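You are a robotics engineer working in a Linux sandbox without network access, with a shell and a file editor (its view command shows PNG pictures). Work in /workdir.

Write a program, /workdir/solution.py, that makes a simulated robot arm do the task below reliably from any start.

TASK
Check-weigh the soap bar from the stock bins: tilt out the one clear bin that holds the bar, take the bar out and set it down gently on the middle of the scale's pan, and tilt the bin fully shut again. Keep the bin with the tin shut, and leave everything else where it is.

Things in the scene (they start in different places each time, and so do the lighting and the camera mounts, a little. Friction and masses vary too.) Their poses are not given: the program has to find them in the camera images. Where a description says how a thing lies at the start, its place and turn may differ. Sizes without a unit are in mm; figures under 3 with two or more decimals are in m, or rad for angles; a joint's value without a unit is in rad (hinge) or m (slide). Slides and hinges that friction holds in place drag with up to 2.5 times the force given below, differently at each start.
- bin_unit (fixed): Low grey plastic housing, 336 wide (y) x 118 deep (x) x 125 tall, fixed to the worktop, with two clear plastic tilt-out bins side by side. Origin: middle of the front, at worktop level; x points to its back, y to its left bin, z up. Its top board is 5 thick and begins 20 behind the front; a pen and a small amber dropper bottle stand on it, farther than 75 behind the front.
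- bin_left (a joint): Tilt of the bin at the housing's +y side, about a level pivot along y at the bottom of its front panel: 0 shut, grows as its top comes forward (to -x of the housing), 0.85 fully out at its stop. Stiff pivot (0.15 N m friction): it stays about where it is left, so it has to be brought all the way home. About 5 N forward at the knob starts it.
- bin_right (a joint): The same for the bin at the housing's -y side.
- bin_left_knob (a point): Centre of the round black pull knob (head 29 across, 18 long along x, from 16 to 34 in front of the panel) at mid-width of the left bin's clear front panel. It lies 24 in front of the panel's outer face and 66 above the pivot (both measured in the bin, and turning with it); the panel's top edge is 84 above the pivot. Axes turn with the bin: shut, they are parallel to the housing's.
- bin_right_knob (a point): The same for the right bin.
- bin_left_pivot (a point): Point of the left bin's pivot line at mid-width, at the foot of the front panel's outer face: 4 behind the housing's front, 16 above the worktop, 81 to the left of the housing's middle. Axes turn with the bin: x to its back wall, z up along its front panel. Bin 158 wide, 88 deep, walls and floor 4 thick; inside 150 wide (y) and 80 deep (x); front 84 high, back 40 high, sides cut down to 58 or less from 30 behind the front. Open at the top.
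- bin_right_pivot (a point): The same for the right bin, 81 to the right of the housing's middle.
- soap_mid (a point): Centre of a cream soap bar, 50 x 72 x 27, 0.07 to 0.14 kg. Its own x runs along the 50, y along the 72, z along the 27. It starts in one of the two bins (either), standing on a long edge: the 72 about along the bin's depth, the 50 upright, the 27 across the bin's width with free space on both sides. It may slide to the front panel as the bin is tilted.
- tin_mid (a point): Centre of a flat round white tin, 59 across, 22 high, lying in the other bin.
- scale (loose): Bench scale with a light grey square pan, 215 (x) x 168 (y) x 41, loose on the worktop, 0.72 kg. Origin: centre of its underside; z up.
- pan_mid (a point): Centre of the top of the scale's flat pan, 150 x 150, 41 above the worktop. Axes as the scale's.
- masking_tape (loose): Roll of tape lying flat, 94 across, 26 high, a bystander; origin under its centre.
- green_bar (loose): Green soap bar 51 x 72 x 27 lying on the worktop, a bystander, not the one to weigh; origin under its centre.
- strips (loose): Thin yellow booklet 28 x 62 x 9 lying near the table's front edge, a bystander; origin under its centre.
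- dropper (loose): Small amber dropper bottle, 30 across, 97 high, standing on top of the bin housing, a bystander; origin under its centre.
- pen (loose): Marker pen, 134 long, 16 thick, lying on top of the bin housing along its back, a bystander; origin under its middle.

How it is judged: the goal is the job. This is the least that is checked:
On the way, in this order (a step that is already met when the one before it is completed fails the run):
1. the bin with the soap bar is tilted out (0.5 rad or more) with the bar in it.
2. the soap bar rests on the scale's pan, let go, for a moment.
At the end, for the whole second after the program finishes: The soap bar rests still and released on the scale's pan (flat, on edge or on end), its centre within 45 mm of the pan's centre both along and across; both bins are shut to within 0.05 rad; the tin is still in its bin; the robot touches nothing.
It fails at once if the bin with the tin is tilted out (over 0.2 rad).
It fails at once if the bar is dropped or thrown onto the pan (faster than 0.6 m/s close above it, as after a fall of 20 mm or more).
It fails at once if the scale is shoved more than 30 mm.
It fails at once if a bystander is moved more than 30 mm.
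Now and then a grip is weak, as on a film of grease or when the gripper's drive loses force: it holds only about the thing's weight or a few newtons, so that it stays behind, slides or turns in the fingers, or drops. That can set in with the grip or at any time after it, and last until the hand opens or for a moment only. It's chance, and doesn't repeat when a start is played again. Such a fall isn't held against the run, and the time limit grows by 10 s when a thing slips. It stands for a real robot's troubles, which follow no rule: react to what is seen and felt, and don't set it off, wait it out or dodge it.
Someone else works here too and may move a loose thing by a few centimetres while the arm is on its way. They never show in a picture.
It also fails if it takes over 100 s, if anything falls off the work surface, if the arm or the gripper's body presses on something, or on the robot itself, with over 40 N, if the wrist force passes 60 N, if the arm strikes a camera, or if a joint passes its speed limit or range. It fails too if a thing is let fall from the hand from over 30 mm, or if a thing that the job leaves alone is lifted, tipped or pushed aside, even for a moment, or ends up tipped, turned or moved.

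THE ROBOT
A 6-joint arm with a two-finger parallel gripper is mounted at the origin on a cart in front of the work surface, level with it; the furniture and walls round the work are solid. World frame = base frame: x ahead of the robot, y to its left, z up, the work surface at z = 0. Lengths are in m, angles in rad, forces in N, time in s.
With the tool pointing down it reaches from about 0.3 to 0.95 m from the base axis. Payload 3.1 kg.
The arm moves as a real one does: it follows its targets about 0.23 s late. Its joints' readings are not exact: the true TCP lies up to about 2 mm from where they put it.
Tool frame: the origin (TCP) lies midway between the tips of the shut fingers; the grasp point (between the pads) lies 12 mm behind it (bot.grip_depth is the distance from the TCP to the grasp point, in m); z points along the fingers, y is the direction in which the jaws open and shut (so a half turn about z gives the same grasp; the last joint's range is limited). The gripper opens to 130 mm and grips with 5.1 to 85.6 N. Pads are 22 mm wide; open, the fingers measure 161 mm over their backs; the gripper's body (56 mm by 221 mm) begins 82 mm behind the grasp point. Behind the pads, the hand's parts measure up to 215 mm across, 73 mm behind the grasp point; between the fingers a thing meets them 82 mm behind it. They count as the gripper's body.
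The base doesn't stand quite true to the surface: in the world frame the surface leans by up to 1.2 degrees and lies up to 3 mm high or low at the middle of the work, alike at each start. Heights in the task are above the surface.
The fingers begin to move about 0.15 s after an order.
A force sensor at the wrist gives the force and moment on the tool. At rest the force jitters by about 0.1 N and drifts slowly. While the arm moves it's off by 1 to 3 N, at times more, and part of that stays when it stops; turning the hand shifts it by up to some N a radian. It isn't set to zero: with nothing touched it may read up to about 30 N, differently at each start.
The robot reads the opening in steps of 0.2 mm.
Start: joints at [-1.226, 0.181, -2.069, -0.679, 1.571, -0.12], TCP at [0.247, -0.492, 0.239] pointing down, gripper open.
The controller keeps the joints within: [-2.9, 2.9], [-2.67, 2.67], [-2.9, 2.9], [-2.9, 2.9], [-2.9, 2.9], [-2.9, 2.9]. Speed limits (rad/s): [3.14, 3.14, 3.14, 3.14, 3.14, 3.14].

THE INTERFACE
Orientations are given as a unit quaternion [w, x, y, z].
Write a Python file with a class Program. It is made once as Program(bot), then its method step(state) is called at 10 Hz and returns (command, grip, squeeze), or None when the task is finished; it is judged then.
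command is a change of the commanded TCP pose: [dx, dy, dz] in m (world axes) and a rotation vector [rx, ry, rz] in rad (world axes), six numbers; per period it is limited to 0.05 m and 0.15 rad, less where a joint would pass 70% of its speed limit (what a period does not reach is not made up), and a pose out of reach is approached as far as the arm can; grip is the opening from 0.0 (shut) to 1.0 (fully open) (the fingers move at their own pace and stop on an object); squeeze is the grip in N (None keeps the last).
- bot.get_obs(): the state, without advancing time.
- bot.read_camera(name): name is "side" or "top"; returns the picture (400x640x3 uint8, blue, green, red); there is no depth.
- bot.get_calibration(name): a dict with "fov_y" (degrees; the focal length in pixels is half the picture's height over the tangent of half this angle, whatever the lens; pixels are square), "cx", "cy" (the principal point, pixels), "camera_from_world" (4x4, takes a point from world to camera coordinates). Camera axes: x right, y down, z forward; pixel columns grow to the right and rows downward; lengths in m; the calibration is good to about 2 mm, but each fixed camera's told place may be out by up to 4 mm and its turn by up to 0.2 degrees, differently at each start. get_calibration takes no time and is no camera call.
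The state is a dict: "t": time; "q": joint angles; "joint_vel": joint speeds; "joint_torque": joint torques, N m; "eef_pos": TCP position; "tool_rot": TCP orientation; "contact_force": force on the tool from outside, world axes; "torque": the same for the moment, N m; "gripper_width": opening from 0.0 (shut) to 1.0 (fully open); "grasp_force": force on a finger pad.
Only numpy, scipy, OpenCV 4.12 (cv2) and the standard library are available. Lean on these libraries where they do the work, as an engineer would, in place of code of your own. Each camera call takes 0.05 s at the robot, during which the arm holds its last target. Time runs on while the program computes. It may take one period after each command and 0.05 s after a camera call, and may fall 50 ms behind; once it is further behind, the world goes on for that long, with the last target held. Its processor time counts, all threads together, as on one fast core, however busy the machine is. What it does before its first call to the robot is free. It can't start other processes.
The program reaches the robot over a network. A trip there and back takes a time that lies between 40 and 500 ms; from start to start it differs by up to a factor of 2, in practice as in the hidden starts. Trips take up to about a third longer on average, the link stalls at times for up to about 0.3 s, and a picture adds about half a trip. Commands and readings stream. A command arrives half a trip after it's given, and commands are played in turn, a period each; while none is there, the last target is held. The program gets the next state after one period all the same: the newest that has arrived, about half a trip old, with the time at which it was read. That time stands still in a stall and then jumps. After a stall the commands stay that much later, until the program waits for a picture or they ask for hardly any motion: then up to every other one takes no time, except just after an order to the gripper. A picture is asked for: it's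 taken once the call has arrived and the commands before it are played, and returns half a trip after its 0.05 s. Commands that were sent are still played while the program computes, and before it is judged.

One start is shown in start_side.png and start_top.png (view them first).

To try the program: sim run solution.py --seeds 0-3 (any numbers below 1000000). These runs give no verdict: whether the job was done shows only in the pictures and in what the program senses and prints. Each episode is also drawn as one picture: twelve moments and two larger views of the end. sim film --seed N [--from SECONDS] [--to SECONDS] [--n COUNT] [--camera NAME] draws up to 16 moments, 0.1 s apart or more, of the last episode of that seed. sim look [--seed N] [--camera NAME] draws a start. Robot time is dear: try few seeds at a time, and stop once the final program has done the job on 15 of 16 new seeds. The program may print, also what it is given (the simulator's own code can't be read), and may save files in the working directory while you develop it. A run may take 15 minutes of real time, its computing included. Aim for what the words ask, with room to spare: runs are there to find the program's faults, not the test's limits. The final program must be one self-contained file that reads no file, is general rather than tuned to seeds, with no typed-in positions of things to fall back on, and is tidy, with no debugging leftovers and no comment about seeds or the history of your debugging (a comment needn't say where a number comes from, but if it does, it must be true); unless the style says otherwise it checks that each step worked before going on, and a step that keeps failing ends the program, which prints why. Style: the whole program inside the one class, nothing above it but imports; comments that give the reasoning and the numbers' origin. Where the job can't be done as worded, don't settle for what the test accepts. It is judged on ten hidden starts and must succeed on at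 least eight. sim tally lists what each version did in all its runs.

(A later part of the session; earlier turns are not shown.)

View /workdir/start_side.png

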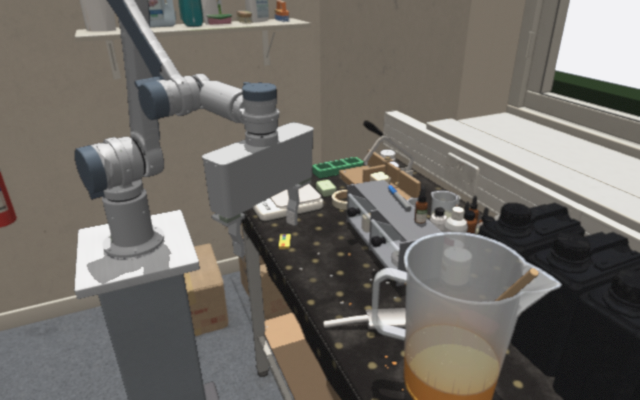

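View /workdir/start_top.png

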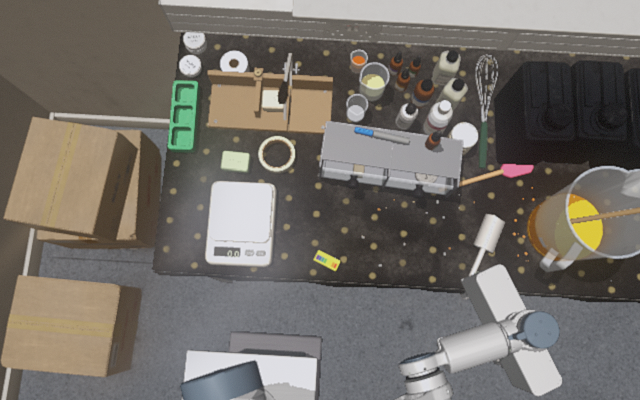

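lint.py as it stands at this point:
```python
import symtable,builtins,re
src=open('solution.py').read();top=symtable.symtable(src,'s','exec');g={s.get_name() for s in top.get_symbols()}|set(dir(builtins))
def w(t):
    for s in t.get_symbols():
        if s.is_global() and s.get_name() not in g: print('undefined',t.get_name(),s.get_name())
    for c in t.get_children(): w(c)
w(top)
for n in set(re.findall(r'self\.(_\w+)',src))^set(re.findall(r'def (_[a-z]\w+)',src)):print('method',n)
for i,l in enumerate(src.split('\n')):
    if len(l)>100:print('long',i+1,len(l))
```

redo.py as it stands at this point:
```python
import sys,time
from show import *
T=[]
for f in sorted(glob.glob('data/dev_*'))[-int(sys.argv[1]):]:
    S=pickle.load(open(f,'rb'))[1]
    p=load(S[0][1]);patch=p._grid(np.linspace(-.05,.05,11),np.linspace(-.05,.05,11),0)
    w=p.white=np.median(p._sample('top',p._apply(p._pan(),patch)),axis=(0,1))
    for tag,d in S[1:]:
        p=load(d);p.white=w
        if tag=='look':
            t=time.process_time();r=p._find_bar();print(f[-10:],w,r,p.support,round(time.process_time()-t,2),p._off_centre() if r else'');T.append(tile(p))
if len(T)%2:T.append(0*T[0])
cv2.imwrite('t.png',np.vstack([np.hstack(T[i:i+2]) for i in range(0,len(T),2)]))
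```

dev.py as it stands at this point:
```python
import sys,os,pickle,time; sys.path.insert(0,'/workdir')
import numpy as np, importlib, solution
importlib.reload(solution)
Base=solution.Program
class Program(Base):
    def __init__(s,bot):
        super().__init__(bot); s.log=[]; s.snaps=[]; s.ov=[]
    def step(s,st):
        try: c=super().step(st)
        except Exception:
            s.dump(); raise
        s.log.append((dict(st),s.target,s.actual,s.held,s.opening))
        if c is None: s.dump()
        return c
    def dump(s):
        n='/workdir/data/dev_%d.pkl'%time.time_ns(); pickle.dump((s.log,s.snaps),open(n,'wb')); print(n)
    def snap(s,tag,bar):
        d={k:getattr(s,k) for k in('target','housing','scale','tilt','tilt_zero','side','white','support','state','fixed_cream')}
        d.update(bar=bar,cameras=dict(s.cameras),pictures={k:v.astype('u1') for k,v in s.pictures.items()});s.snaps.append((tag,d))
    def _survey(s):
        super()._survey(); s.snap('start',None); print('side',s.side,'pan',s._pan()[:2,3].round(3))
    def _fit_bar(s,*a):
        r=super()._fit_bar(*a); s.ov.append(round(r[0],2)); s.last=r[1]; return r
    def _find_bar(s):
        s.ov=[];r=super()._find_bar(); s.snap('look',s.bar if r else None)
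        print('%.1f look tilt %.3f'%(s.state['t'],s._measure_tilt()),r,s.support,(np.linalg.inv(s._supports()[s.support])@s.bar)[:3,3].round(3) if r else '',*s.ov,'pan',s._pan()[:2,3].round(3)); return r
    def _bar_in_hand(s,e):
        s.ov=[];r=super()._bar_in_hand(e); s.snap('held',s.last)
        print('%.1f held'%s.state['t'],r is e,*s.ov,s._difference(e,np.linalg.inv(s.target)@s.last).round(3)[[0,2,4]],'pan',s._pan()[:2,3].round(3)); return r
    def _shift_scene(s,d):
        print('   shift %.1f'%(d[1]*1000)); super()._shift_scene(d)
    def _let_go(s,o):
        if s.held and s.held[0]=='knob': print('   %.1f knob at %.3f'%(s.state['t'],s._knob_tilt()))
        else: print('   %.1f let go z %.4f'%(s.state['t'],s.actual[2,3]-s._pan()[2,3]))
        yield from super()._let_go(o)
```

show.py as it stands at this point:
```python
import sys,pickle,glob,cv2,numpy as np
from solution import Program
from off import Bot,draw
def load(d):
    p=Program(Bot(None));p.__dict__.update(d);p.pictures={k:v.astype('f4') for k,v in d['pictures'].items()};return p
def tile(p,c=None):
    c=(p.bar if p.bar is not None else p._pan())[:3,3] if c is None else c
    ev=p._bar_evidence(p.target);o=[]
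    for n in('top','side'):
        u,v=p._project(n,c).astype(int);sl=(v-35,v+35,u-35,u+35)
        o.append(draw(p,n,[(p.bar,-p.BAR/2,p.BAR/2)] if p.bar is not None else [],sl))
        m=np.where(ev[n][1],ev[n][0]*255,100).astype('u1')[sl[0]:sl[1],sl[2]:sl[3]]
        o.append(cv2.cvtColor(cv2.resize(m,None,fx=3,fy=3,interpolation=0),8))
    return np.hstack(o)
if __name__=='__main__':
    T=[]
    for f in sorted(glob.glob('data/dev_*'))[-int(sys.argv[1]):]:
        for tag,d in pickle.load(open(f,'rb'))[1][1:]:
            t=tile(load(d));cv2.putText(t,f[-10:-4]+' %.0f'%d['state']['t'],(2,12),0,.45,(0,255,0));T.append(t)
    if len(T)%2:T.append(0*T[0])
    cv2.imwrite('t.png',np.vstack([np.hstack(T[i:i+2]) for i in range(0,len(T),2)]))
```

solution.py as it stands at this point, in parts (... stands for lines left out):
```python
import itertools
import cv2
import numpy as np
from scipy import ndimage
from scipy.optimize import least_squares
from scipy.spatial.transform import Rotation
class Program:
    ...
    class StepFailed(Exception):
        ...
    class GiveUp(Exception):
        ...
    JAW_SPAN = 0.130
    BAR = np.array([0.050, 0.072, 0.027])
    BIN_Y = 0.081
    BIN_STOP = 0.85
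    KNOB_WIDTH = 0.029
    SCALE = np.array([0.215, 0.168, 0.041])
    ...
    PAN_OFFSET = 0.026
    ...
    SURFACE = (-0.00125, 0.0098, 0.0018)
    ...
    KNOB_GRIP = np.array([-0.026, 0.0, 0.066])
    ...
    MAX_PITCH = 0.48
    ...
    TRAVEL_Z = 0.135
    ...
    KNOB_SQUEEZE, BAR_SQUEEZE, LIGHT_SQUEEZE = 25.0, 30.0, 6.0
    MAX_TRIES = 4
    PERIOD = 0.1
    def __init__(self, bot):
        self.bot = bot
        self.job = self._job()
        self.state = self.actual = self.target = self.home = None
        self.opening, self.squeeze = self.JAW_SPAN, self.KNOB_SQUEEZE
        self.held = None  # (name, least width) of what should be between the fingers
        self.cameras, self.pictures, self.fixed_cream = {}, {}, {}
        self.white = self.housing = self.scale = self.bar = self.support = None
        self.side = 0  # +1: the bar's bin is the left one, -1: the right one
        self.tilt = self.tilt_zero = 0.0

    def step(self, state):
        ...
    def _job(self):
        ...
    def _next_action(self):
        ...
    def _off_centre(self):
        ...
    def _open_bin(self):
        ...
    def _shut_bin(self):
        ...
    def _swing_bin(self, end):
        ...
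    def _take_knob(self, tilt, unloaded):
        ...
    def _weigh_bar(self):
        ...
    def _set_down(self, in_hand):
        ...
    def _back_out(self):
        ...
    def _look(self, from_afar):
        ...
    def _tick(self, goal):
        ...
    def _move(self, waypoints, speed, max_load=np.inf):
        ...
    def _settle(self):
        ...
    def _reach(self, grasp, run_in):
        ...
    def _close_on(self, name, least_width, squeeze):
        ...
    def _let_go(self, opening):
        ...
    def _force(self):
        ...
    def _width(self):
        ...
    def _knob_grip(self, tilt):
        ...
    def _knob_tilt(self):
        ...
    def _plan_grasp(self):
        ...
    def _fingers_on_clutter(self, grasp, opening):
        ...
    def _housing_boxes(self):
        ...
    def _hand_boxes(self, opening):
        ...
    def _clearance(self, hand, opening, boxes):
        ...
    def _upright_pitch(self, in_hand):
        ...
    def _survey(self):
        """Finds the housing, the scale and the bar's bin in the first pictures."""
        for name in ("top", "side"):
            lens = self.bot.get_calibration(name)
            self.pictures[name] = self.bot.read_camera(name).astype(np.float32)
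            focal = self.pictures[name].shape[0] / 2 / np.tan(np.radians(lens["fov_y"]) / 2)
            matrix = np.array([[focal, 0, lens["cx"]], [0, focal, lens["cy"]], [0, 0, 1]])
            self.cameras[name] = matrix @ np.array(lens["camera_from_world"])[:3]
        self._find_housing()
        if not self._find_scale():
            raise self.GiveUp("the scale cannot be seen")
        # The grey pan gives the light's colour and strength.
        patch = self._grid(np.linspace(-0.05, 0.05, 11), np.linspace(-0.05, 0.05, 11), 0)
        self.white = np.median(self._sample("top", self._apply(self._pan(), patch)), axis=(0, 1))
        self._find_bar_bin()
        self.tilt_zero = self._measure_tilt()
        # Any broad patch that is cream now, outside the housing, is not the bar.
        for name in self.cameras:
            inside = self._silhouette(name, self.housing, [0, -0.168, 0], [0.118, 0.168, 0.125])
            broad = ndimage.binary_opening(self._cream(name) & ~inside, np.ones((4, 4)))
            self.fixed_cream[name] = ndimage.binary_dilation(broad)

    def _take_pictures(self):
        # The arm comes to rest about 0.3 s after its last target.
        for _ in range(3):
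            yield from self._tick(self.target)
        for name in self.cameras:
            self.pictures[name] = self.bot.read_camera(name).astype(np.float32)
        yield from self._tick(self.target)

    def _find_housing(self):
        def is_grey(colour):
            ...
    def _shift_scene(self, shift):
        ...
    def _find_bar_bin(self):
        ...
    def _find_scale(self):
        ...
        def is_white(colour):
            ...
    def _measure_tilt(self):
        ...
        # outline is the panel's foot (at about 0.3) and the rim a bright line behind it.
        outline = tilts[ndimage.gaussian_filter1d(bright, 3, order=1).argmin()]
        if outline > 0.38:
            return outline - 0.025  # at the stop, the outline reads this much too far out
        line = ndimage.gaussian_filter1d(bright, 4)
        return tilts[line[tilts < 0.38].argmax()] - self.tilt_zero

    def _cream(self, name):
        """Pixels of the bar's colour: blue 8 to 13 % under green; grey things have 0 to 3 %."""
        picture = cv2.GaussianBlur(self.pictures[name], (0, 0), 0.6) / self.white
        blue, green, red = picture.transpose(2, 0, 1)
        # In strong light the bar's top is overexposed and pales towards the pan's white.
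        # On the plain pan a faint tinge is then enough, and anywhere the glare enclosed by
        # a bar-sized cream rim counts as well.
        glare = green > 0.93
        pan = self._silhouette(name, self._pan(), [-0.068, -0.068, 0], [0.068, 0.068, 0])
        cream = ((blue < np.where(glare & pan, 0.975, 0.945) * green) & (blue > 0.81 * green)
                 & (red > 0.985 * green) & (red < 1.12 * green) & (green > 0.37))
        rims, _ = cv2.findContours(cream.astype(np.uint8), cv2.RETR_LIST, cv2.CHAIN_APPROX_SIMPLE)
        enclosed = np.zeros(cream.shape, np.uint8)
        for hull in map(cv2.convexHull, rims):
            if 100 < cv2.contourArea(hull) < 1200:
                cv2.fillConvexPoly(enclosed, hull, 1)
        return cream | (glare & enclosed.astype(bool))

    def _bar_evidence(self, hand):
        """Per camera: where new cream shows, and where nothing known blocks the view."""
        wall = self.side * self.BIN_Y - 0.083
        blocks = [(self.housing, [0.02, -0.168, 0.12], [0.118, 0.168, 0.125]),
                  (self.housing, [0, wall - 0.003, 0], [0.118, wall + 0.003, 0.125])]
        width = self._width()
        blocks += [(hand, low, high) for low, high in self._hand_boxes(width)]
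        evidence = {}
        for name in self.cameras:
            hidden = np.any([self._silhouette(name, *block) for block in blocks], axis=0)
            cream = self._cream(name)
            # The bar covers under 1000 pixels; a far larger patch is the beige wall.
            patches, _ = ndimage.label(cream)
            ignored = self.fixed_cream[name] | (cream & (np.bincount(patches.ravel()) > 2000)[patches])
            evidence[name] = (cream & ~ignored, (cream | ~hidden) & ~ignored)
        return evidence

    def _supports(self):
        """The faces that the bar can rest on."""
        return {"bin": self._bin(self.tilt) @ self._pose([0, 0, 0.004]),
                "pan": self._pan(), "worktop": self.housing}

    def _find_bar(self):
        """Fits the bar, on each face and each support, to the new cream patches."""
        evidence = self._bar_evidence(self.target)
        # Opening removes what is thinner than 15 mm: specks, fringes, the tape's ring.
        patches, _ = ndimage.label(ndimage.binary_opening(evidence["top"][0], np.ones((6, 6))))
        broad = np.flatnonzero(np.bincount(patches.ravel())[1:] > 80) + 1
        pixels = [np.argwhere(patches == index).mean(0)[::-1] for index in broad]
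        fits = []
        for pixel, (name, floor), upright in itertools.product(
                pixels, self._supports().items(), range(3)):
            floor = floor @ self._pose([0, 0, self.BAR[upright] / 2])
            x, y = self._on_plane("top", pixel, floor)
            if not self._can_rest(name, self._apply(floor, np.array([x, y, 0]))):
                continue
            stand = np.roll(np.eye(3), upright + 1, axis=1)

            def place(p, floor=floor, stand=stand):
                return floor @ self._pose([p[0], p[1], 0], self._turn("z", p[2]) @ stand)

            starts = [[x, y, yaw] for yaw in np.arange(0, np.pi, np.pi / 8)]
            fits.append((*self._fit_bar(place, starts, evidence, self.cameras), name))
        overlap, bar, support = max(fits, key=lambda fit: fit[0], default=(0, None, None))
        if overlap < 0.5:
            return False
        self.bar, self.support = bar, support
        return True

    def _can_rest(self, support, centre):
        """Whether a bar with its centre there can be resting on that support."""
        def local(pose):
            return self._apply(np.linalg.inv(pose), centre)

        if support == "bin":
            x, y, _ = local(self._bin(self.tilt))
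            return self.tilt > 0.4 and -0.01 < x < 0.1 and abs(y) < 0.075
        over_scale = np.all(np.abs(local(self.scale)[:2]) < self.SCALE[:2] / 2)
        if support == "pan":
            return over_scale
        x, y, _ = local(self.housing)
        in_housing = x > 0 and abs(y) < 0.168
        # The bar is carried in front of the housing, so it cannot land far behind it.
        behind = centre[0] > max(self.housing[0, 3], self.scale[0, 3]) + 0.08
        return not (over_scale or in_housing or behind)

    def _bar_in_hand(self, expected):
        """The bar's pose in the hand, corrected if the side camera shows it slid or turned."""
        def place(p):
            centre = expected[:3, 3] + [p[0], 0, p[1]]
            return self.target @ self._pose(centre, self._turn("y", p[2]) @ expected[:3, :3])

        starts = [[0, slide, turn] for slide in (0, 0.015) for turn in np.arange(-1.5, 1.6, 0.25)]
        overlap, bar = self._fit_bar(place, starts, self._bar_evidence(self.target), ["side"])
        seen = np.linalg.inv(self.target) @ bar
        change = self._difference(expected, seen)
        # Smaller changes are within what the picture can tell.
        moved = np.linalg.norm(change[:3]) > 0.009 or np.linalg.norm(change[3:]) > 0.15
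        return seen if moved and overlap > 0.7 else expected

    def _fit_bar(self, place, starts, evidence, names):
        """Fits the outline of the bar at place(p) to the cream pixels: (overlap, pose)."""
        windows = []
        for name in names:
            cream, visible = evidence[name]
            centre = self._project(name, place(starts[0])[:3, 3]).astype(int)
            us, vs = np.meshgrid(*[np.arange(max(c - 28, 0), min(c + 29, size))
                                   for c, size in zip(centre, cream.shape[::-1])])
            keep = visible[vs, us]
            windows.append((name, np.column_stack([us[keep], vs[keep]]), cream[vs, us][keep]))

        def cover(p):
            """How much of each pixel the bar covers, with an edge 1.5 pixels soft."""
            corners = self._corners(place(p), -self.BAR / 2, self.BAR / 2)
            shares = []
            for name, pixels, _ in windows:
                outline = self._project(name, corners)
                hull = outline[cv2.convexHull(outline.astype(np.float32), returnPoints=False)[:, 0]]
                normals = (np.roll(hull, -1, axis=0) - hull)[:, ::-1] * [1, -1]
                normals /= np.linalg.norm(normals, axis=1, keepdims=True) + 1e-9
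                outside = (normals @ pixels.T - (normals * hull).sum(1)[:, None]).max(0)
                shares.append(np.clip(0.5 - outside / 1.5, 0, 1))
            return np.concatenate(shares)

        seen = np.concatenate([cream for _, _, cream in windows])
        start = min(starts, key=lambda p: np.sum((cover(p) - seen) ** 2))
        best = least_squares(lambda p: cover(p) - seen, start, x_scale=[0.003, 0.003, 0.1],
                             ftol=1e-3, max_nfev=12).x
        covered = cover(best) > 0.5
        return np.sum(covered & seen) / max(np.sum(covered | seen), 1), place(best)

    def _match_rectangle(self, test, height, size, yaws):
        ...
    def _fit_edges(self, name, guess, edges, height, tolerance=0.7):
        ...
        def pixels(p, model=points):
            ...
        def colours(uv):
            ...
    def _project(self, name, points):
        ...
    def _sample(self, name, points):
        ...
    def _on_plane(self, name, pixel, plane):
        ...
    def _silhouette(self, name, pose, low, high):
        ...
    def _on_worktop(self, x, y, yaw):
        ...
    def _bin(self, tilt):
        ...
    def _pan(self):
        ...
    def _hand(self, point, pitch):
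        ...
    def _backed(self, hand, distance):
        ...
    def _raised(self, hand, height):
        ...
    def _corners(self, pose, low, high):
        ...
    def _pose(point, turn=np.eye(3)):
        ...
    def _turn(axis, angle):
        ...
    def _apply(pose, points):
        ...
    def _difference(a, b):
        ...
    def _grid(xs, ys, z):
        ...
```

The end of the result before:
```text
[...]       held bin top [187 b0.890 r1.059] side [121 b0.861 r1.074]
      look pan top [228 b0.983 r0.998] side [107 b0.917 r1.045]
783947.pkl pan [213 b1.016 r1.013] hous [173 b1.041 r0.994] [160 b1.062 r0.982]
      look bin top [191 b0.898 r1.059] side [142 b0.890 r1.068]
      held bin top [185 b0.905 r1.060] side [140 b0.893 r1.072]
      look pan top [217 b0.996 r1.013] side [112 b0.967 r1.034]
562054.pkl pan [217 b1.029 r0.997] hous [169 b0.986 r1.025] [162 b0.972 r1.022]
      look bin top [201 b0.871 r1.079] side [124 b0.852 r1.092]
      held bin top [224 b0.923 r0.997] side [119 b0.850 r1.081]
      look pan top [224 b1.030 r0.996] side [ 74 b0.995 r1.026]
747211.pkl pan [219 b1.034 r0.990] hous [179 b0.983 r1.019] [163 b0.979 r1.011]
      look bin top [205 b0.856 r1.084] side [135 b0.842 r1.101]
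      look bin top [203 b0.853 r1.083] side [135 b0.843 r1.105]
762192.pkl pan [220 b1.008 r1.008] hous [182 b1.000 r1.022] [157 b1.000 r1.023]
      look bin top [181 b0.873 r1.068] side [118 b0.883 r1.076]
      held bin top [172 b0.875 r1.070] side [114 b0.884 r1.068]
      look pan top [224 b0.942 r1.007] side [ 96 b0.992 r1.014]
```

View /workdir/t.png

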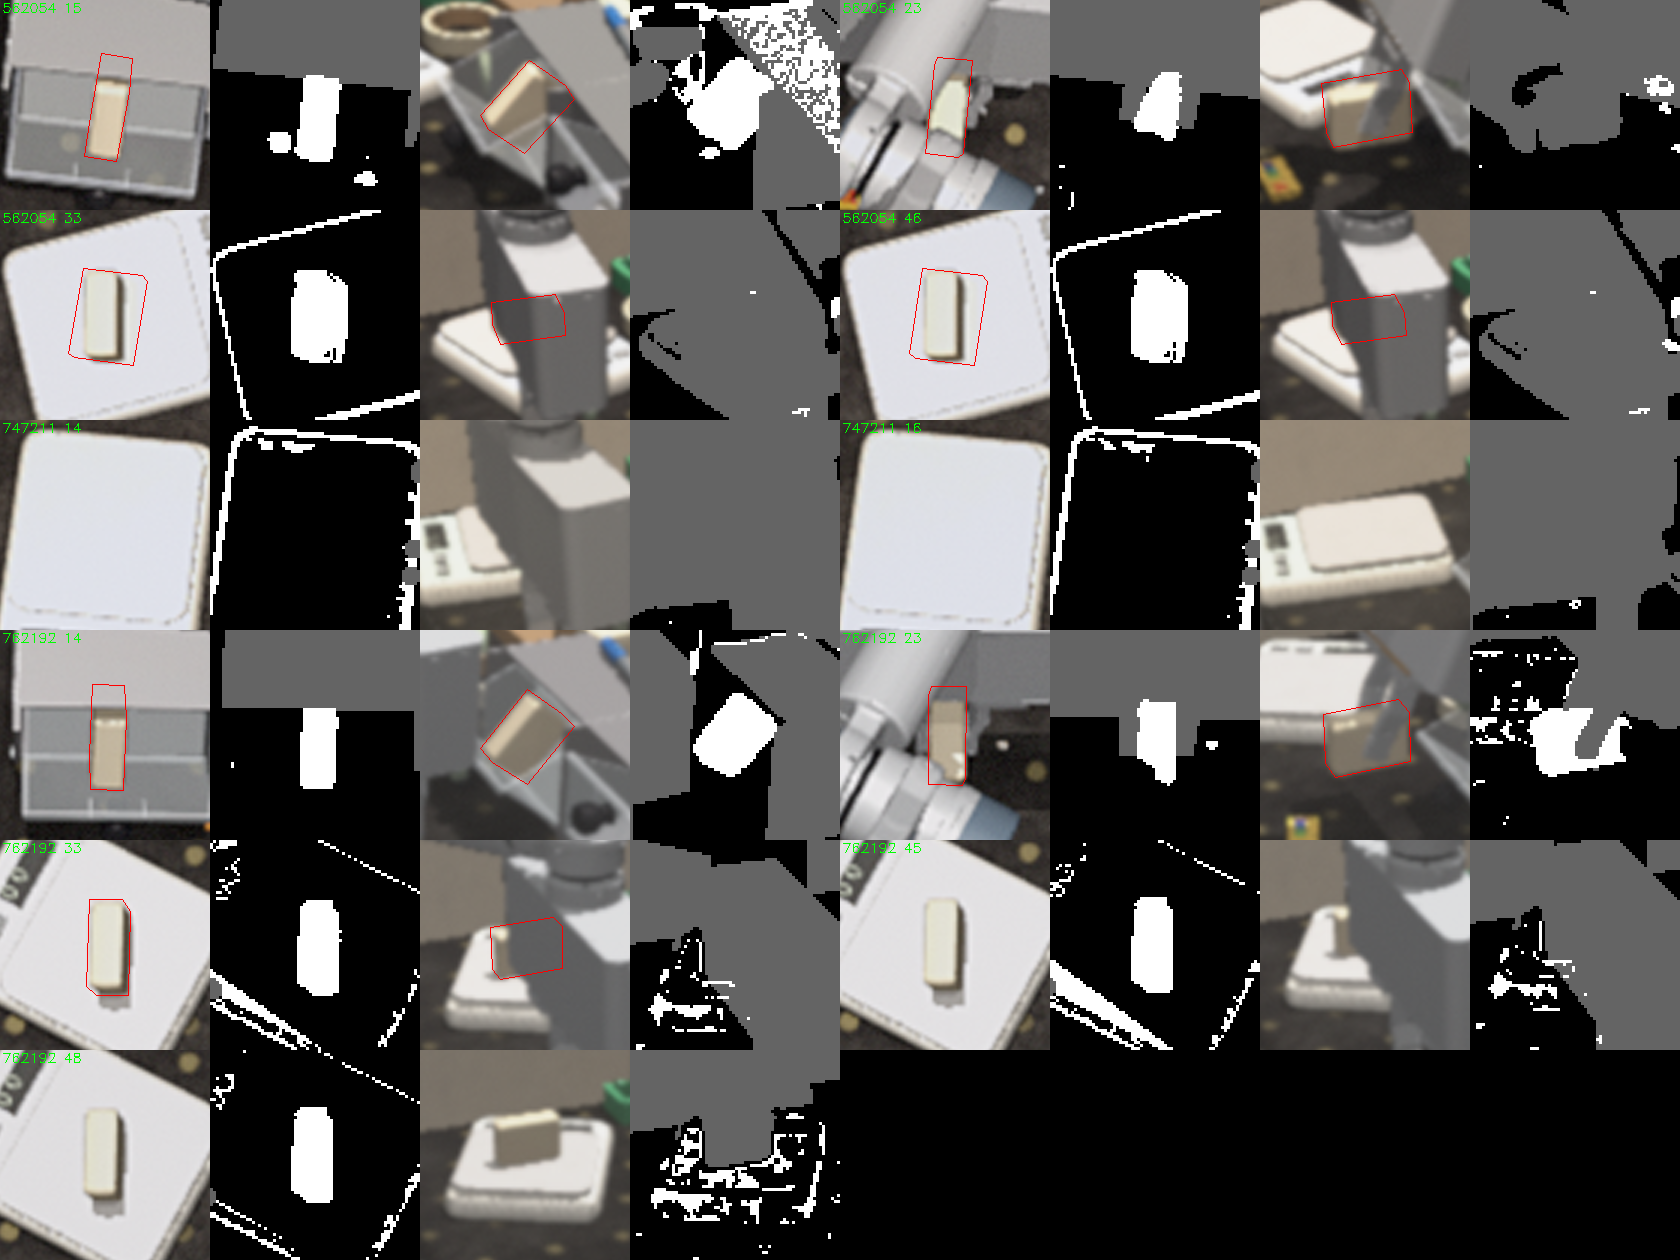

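```bash
cd /workdir; python3 - <<'E'
s=open('solution.py').read()
def rep(a,b):
    global s
    assert s.count(a)==1,a
    s=s.replace(a,b)
a=s.index("    def _cream(self, name):");b=s.index("        rims, _ =")
s=s[:a]+'''    def _cream(self, name):
        """Pixels of the bar's colour: blue 9 to 16 % under green; grey things have under 4 %."""
        blue, green, red = cv2.GaussianBlur(self.pictures[name], (0, 0), 0.6).transpose(2, 0, 1)
        cream = ((blue < 0.925 * green) & (blue > 0.79 * green)
                 & (red > 1.01 * green) & (red < 1.15 * green) & (green > 85))
        if name == "side":
            return cream
        # In strong light the bar's top is overexposed to the same white as the pan, and
        # only its rounded rim keeps a tinge. On the plain pan a faint tinge is enough, and
        # anywhere the glare inside a bar-sized rim counts as bar.
        pan = self._silhouette(name, self._pan(), [-0.068, -0.068, 0], [0.068, 0.068, 0])
        cream |= pan & (blue < 0.945 * green * self.white[0] / self.white[1]) & (green > 170)
        glare = green > 0.85 * self.white[1]
'''+s[b:]
rep("        # The grey pan gives the light's colour and strength.\n","")
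rep('''            evidence[name] = (cream & ~ignored, (cream | ~hidden) & ~ignored)
''','''            # Opening removes specks, fringes and, from above, the tape's thin ring.
            solid = ndimage.binary_closing(cream & ~ignored)
            solid = ndimage.binary_opening(solid, np.ones((6, 6) if name == "top" else (3, 3)))
            evidence[name] = (solid, solid | ~(hidden | ignored))
''')
rep('''        # Opening removes what is thinner than 15 mm: specks, fringes, the tape's ring.
        patches, _ = ndimage.label(ndimage.binary_opening(evidence["top"][0], np.ones((6, 6))))
''','''        patches, _ = ndimage.label(evidence["top"][0])
''')
rep('''            fits.append((*self._fit_bar(place, starts, evidence, self.cameras), name))
        overlap, bar, support = max(fits, key=lambda fit: fit[0], default=(0, None, None))
        if overlap < 0.5:
            return False
        self.bar, self.support = bar, support
        return True
''','''            (top, side), bar = self._fit_bar(place, starts, evidence, ["top", "side"])
            # The side view is often blocked, so it only helps to choose between fits.
            if top > 0.45:
                fits.append((top + side / 2, bar, name))
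        if fits:
            _, self.bar, self.support = max(fits, key=lambda fit: fit[0])
        return bool(fits)
''')
rep("overlap, bar = self._fit_bar(place, starts, self._bar_evidence(self.target), [\"side\"])","(overlap,), bar = self._fit_bar(place, starts, self._bar_evidence(self.target), [\"side\"])")
rep("to the cream pixels: (overlap, pose)","to the cream pixels: (overlaps, pose)")
rep('''            return np.concatenate(shares)

        seen = np.concatenate([cream for _, _, cream in windows])
        start = min(starts, key=lambda p: np.sum((cover(p) - seen) ** 2))
        best = least_squares(lambda p: cover(p) - seen, start, x_scale=[0.003, 0.003, 0.1],
                             ftol=1e-3, max_nfev=12).x
        covered = cover(best) > 0.5
        return np.sum(covered & seen) / max(np.sum(covered | seen), 1), place(best)
''','''            return shares

        def misfit(p):
            return np.concatenate(cover(p)) - np.concatenate([cream for _, _, cream in windows])

        start = min(starts, key=lambda p: np.sum(misfit(p) ** 2))
        best = least_squares(misfit, start, x_scale=[0.003, 0.003, 0.1], ftol=1e-3, max_nfev=12).x
        overlaps = [np.sum((share > 0.5) & cream) / max(np.sum((share > 0.5) | cream), 1)
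                    for share, (_, _, cream) in zip(cover(best), windows)]
        return overlaps, place(best)
''')
open('solution.py','w').write(s)
E
sed -i "s/s.ov.append(round(r\[0\],2))/s.ov.append('\/'.join('%.0f'%(100*o) for o in r[0]))/" dev.py
cat > redo.py <<'E'
import sys,time
from show import *
from scipy import ndimage
T=[];ov=[]
o=Program._fit_bar
def fb(s,*a):
    r=o(s,*a);ov.append('/'.join('%.0f'%(100*x) for x in r[0]));s.last=r[1];return r
Program._fit_bar=fb
for f in sorted(glob.glob('data/dev_*'))[-int(sys.argv[1]):]:
    S=pickle.load(open(f,'rb'))[1]
    if len(S)<2: continue
    p=load(S[0][1]);patch=p._grid(np.linspace(-.05,.05,11),np.linspace(-.05,.05,11),0)
    w=p.white=np.median(p._sample('top',p._apply(p._pan(),patch)),axis=(0,1));fc={}
    for name in p.cameras:
        inside = p._silhouette(name, p.housing, [0, -0.168, 0], [0.118, 0.168, 0.125])
        fc[name]=ndimage.binary_dilation(ndimage.binary_opening(p._cream(name) & ~inside, np.ones((4, 4))))
    for k,(tag,d) in enumerate(S[1:]):
        p=load(d);p.white=w;p.fixed_cream=fc;ov.clear();t=time.process_time()
        if tag=='look':
            r=p._find_bar();print(f[-10:],r,p.support,round(time.process_time()-t,2),(np.linalg.inv(p._supports()[p.support])@p.bar)[:3,3].round(3) if r else'',*ov)
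        else:
            e=np.linalg.inv(p.target)@p.bar;r=p._bar_in_hand(e);print(f[-10:],'held',r is e,*ov);p.bar=p.last
        if k in eval(sys.argv[2]): T.append(tile(p))
if len(T)%2:T.append(0*T[0])
cv2.imwrite('t.png',np.vstack([np.hstack(T[i:i+2]) for i in range(0,len(T),2)]))
E
python3 redo.py 40 "(0,2)"
```

View /workdir/t.png

```text
987054.pkl True bin 0.14 [0.043 0.003 0.025] 92/88 83/61 54/73
987054.pkl held True 92
987054.pkl True pan 0.17 [0.002 0.001 0.025] 21/0 24/0 16/0 82/79 70/67 56/88
987054.pkl True pan 0.35 [ 0.002 -0.     0.025] 55/0 44/0 49/0 39/0 33/0 33/0 80/0 69/0 56/0 20/0 18/0 16/0 39/0 43/0 28/0
900092.pkl True bin 0.15 [ 0.042 -0.008  0.025] 93/81 79/60 58/62
900092.pkl held True 88
900092.pkl True pan 0.12 [0.001 0.    0.025] 78/0 71/0 54/0
900092.pkl True pan 0.12 [0.003 0.001 0.025] 78/100 72/67 53/82
522945.pkl True bin 0.22 [0.042 0.006 0.025] 95/90 83/61 59/68 35/0 34/0 18/0
522945.pkl held True 95
522945.pkl True pan 0.31 [ 0.    -0.003  0.025] 88/0 73/0 58/0 30/0 34/0 18/0 30/0 34/0 18/0 20/0 23/0 13/0
522945.pkl True pan 0.18 [ 0.001 -0.003  0.025] 88/0 72/0 57/0 37/0 36/0 19/0
941839.pkl True bin 0.2 [ 0.041 -0.011  0.025] 94/90 82/59 62/70 64/0 56/0 44/0
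941839.pkl held True 98
941839.pkl True pan 0.12 [-0.002 -0.001  0.025] 89/0 68/0 61/0
941839.pkl True pan 0.18 [-0.002 -0.001  0.025] 89/0 68/0 61/0 56/0 65/0 39/0
373160.pkl True bin 0.39 [ 0.043 -0.002  0.025] 95/80 84/58 55/56 23/0 25/0 26/0 40/0 36/0 34/0 18/0 19/0 14/0 25/0 29/0 16/0
373160.pkl held True 87
373160.pkl True pan 0.42 [-0.001 -0.     0.025] 82/0 70/0 57/0 16/0 16/0 12/0 27/0 27/0 22/0 20/0 20/0 17/0 26/0 27/0 23/0
373160.pkl True pan 0.3 [-0.001 -0.     0.025] 84/0 70/0 58/0 20/0 19/0 14/0 30/0 32/0 32/0 31/0 34/0 29/0
600824.pkl True bin 0.15 [0.043 0.003 0.025] 92/88 83/61 54/69
600824.pkl held True 93
600824.pkl True pan 0.13 [0.002 0.001 0.025] 82/78 69/65 56/88
600824.pkl True pan 0.12 [0.002 0.001 0.025] 82/79 69/66 56/88
783947.pkl True bin 0.13 [0.041 0.004 0.025] 70/75 65/56 39/61
783947.pkl held True 92
783947.pkl False pan 0.06 
783947.pkl False pan 0.07 
562054.pkl True bin 0.21 [ 0.043 -0.001  0.025] 95/79 90/58 52/55 23/0 25/0 15/0
562054.pkl held True 86
562054.pkl True pan 0.16 [-0.002  0.001  0.025] 19/0 22/0 15/0 88/0 75/0 59/0
562054.pkl True pan 0.13 [-0.001  0.     0.025] 86/0 74/0 59/0
747211.pkl True bin 0.13 [ 0.042 -0.002  0.025] 95/89 89/59 54/70
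747211.pkl True bin 0.13 [ 0.041 -0.002  0.025] 96/89 89/59 54/69
762192.pkl True bin 0.13 [0.042 0.009 0.025] 92/84 85/60 50/70
762192.pkl held True 93
762192.pkl True pan 0.14 [-0.     0.     0.025] 84/0 73/0 57/0 18/0 20/0 16/0
762192.pkl True pan 0.14 [-0.     0.     0.025] 84/0 73/0 57/0 18/0 18/0 16/0
762192.pkl True pan 0.12 [-0.001 -0.001  0.025] 80/0 69/0 54/0
```

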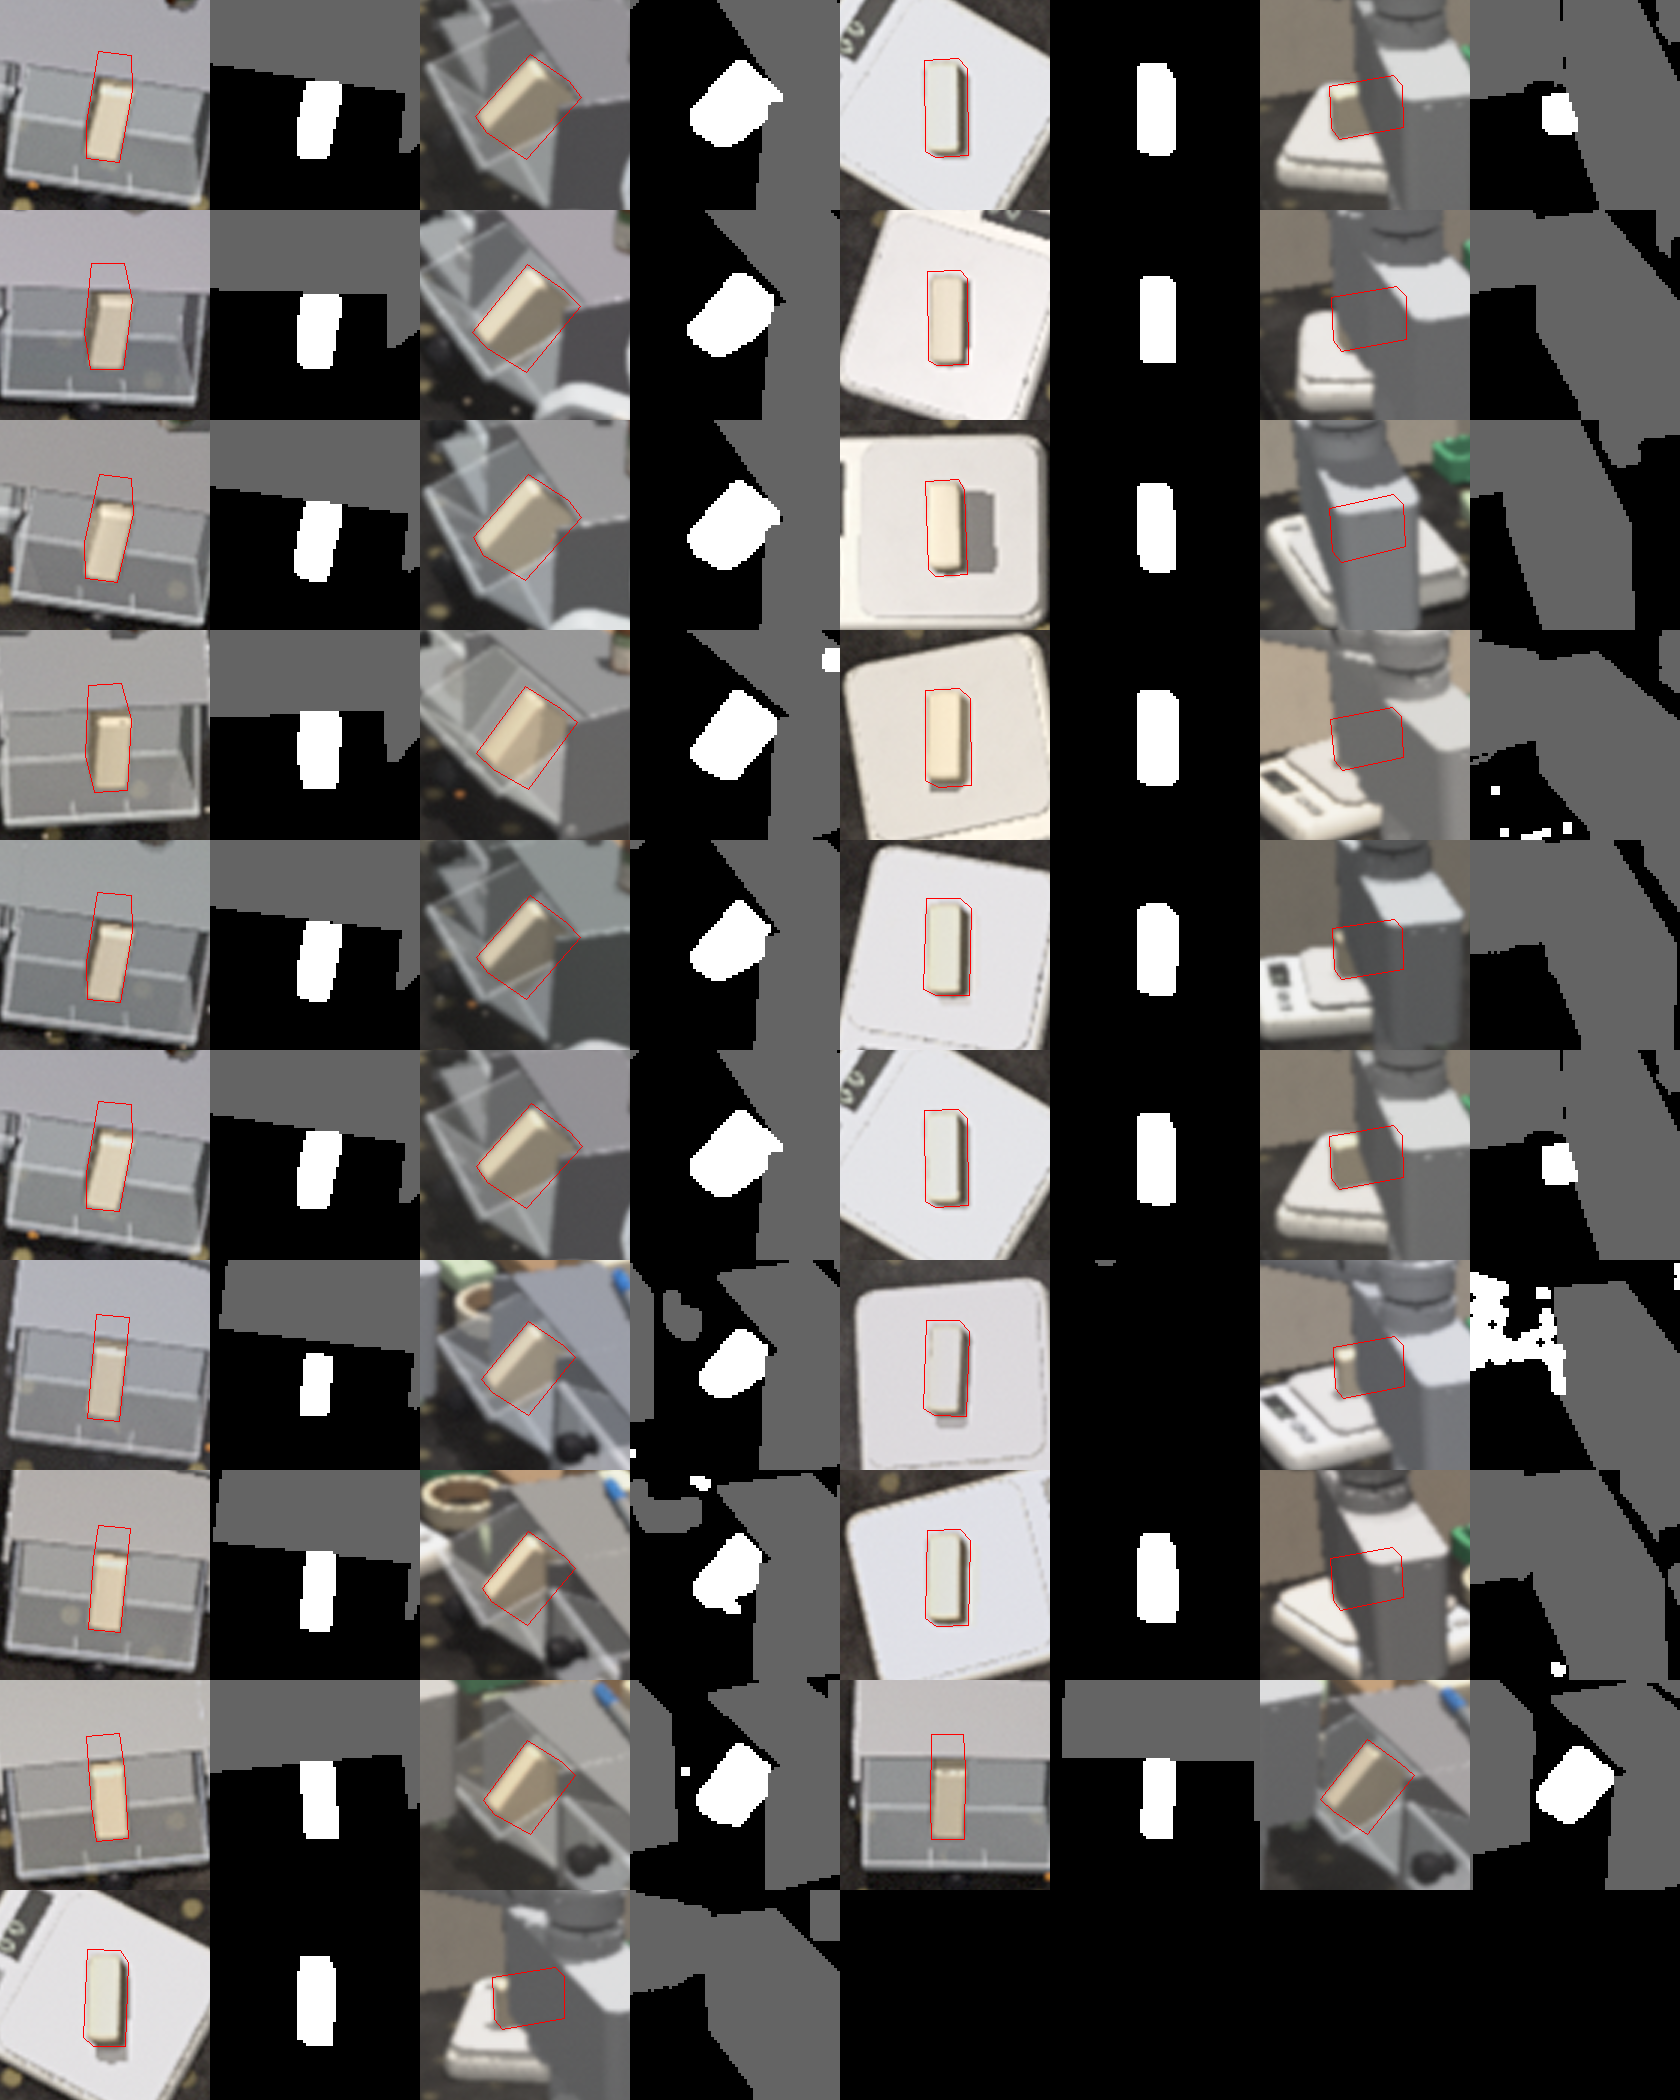

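```bash
cd /workdir; python3 - <<'E'
s=open('solution.py').read()
def rep(a,b):
    global s
    assert s.count(a)==1,a
    s=s.replace(a,b)
a=s.index("    def _cream(self, name):");b=s.index("    def _supports")
s=s[:a]+'''    def _cream(self, name, faint):
        """Pixels of the bar's colour; `faint`, from 0 to 1, admits paler and paler ones."""
        # On the bar, blue reads 9 to 16 % under green; on grey things, 4 % at most.
        blue, green, red = cv2.GaussianBlur(self.pictures[name], (0, 0), 0.6).transpose(2, 0, 1)
        cream = ((blue < (0.925 + 0.03 * faint) * green) & (blue > 0.79 * green)
                 & (red > (1.01 - 0.02 * faint) * green) & (red < 1.15 * green) & (green > 85))
        if name == "side":
            return cream
        # In strong light the bar's top is overexposed to the same white as the pan, and
        # only its rounded rim keeps a tinge. On the plain pan a slight tinge is enough, and
        # anywhere the glare inside a bar-sized rim counts as bar.
        pan = self._silhouette(name, self._pan(), [-0.068, -0.068, 0], [0.068, 0.068, 0])
        tinged = blue < (0.945 + 0.038 * faint) * green * self.white[0] / self.white[1]
        cream = np.where(pan & (green > 170), tinged, cream)
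        rims, _ = cv2.findContours(cream.astype(np.uint8), cv2.RETR_LIST, cv2.CHAIN_APPROX_SIMPLE)
        enclosed = np.zeros(cream.shape, np.uint8)
        for hull in map(cv2.convexHull, rims):
            if 100 < cv2.contourArea(hull) < 1200:
                cv2.fillConvexPoly(enclosed, hull, 1)
        return cream | ((green > 0.85 * self.white[1]) & enclosed.astype(bool))

    def _bar_evidence(self, name, faint):
        """Where a camera shows solid cream, and where its view counts for or against the bar."""
        cream = self._cream(name, faint)
        # The bar covers under 1000 pixels; a far larger patch is the beige wall.
        patches, _ = ndimage.label(cream)
        wall = cream & (np.bincount(patches.ravel()) > 2000)[patches]
        # Opening removes specks, fringes and, from above, the tape's thin ring.
        solid = ndimage.binary_opening(ndimage.binary_closing(cream & ~wall),
                                       np.ones((6, 6) if name == "top" else (3, 3)))
        y = self.side * self.BIN_Y - 0.083  # the housing's wall on the side camera's side
        blocks = [(self.housing, [0.02, -0.168, 0.12], [0.118, 0.168, 0.125]),
                  (self.housing, [0, y - 0.003, 0], [0.118, y + 0.003, 0.125])]
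        blocks += [(self.target, low, high) for low, high in self._hand_boxes(self._width())]
        hidden = np.any([self._silhouette(name, *block) for block in blocks], axis=0)
        return solid, solid | ~(hidden | wall)

'''+s[b:]
a=s.index("    def _find_bar(self):");b=s.index("    def _can_rest")
s=s[:a]+'''    def _find_bar(self):
        """Updates the bar's pose and support, if it can be seen."""
        fits = []
        for faint in (0.0, 0.6, 1.0):
            fits += self._bar_fits({name: self._bar_evidence(name, faint) for name in self.cameras})
            if any(fit[0] > 0.75 for fit in fits):
                break
        # The side view is often blocked, so it only helps to choose between fair fits.
        fits = [fit for fit in fits if fit[0] > 0.45]
        if fits:
            _, _, self.bar, self.support = max(fits, key=lambda fit: fit[0] + fit[1] / 2)
        return bool(fits)

    def _bar_fits(self, evidence):
        """Fits the bar, on each face and support, to each cream patch of the top picture.

        Yields (overlap from above, overlap from the side, pose, support).
        """
        patches, _ = ndimage.label(evidence["top"][0])
        for index in np.flatnonzero(np.bincount(patches.ravel())[1:] > 80) + 1:
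            patch = patches == index
            pixel = np.argwhere(patch).mean(0)[::-1]
            # A bar on the worktop is brighter than the bare worktop that was there at first.
            new = np.median(self.pictures["top"][patch] - self.first_picture[patch]) > 30
            for (name, floor), upright in itertools.product(self._supports().items(), range(3)):
                floor = floor @ self._pose([0, 0, self.BAR[upright] / 2])
                x, y = self._on_plane("top", pixel, floor)
                centre = self._apply(floor, np.array([x, y, 0]))
                if not self._can_rest(name, centre) or (name == "worktop" and not new):
                    continue
                stand = np.roll(np.eye(3), upright + 1, axis=1)

                def place(p, floor=floor, stand=stand):
                    return floor @ self._pose([p[0], p[1], 0], self._turn("z", p[2]) @ stand)

                starts = [[x, y, yaw] for yaw in np.arange(0, np.pi, np.pi / 8)]
                overlaps, bar = self._fit_bar(place, starts, evidence)
                yield *overlaps, bar, name

'''+s[b:]
rep('''self._fit_bar(place, starts, self._bar_evidence(self.target), ["side"])''','''self._fit_bar(place, starts, {"side": self._bar_evidence("side", 0.0)})''')
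rep("def _fit_bar(self, place, starts, evidence, names):","def _fit_bar(self, place, starts, evidence):")
rep('''        for name in names:
            cream, visible = evidence[name]
''','''        for name, (cream, visible) in evidence.items():
''')
a=s.index("        # Any broad patch that");b=s.index("    def _take_pictures")
s=s[:a]+'        self.first_picture = self.pictures["top"]\n\n'+s[b:]
rep("self.cameras, self.pictures, self.fixed_cream = {}, {}, {}\n        self.white = self.housing","self.cameras, self.pictures = {}, {}\n        self.first_picture = self.white = None  # the top picture and the pan's colour at the start\n        self.housing")
rep('''        x, y, _ = local(self.housing)
        in_housing = x > 0 and abs(y) < 0.168
        # The bar is carried in front of the housing, so it cannot land far behind it.
        behind = centre[0] > max(self.housing[0, 3], self.scale[0, 3]) + 0.08
        return not (over_scale or in_housing or behind)
''','''        x, y, _ = local(self.housing)
        return not (over_scale or (x > 0 and abs(y) < 0.168))
''')
open('solution.py','w').write(s)
s=open('redo.py').read()
a=s.index("    for name in p.cameras");b=s.index("    for k,")
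s=s[:a]+"    fp=p.pictures['top']\n"+s[b:]
s=s.replace("p.fixed_cream=fc","p.first_picture=fp");open('redo.py','w').write(s)
E
sed -i "s/,'fixed_cream'//" dev.py; sed -i "s/ev=p._bar_evidence(p.target)/ev={n:p._bar_evidence(n,0.) for n in p.cameras}/" show.py
python3 lint.py; python3 redo.py 40 "(2,)"
```

```text
long 391 105
long 458 102
long 750 104
987054.pkl True bin 0.16 [0.043 0.003 0.025] 92/88 83/61 54/73
987054.pkl held True 92
987054.pkl True pan 0.11 [0.002 0.001 0.025] 82/79 70/67 56/88
987054.pkl True pan 0.16 [ 0.002 -0.     0.025] 80/0 69/0 56/0
900092.pkl True bin 0.2 [ 0.042 -0.008  0.025] 93/81 79/60 58/62
900092.pkl held True 88
900092.pkl True pan 0.16 [0.001 0.    0.025] 78/0 71/0 54/0
900092.pkl True pan 0.17 [0.003 0.001 0.025] 78/100 72/67 53/82
522945.pkl True bin 0.18 [0.042 0.006 0.025] 95/90 83/61 59/68
522945.pkl held True 95
522945.pkl True pan 0.13 [ 0.001 -0.003  0.025] 88/0 72/0 57/0
522945.pkl True pan 0.13 [ 0.001 -0.003  0.025] 88/0 72/0 57/0
941839.pkl True bin 0.19 [ 0.041 -0.011  0.025] 94/90 82/59 62/70 64/0 56/0 44/0
941839.pkl held True 98
941839.pkl True pan 0.15 [-0.002 -0.001  0.025] 89/0 69/0 61/0
941839.pkl True pan 0.19 [-0.002 -0.001  0.025] 89/0 69/0 61/0 56/0 65/0 39/0
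373160.pkl True bin 0.18 [ 0.043 -0.002  0.025] 95/80 84/58 55/56
373160.pkl held True 87
373160.pkl True pan 0.18 [-0.001 -0.     0.025] 82/0 70/0 57/0
373160.pkl True pan 0.16 [-0.001 -0.     0.025] 84/0 70/0 58/0
600824.pkl True bin 0.17 [0.043 0.003 0.025] 92/88 83/61 54/69
600824.pkl held True 93
600824.pkl True pan 0.15 [0.002 0.001 0.025] 82/78 69/65 56/88
600824.pkl True pan 0.15 [0.002 0.001 0.025] 82/79 69/66 56/88
783947.pkl True bin 0.37 [0.042 0.004 0.025] 70/69 65/51 39/58 94/72 88/49 49/63
783947.pkl held True 92
783947.pkl True pan 0.2 [0.    0.001 0.025] 78/0 68/0 55/0
783947.pkl True pan 0.27 [0.001 0.001 0.025] 78/0 68/0 55/0
562054.pkl True bin 0.17 [ 0.043 -0.001  0.025] 95/59 90/43 52/48
562054.pkl held True 86
562054.pkl True pan 0.14 [-0.002  0.001  0.025] 88/0 75/0 59/0
562054.pkl True pan 0.14 [-0.001  0.     0.025] 86/0 74/0 59/0
747211.pkl True bin 0.15 [ 0.042 -0.002  0.025] 95/89 89/59 54/70
747211.pkl True bin 0.2 [ 0.041 -0.002  0.025] 96/89 89/59 54/69
762192.pkl True bin 0.17 [0.042 0.009 0.025] 92/84 85/60 50/70
762192.pkl held True 89
762192.pkl True pan 0.15 [-0.     0.     0.025] 84/0 73/0 57/0
762192.pkl True pan 0.15 [-0.     0.     0.025] 84/0 73/0 57/0
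762192.pkl True pan 0.17 [-0.001 -0.001  0.025] 80/0 69/0 54/0
```

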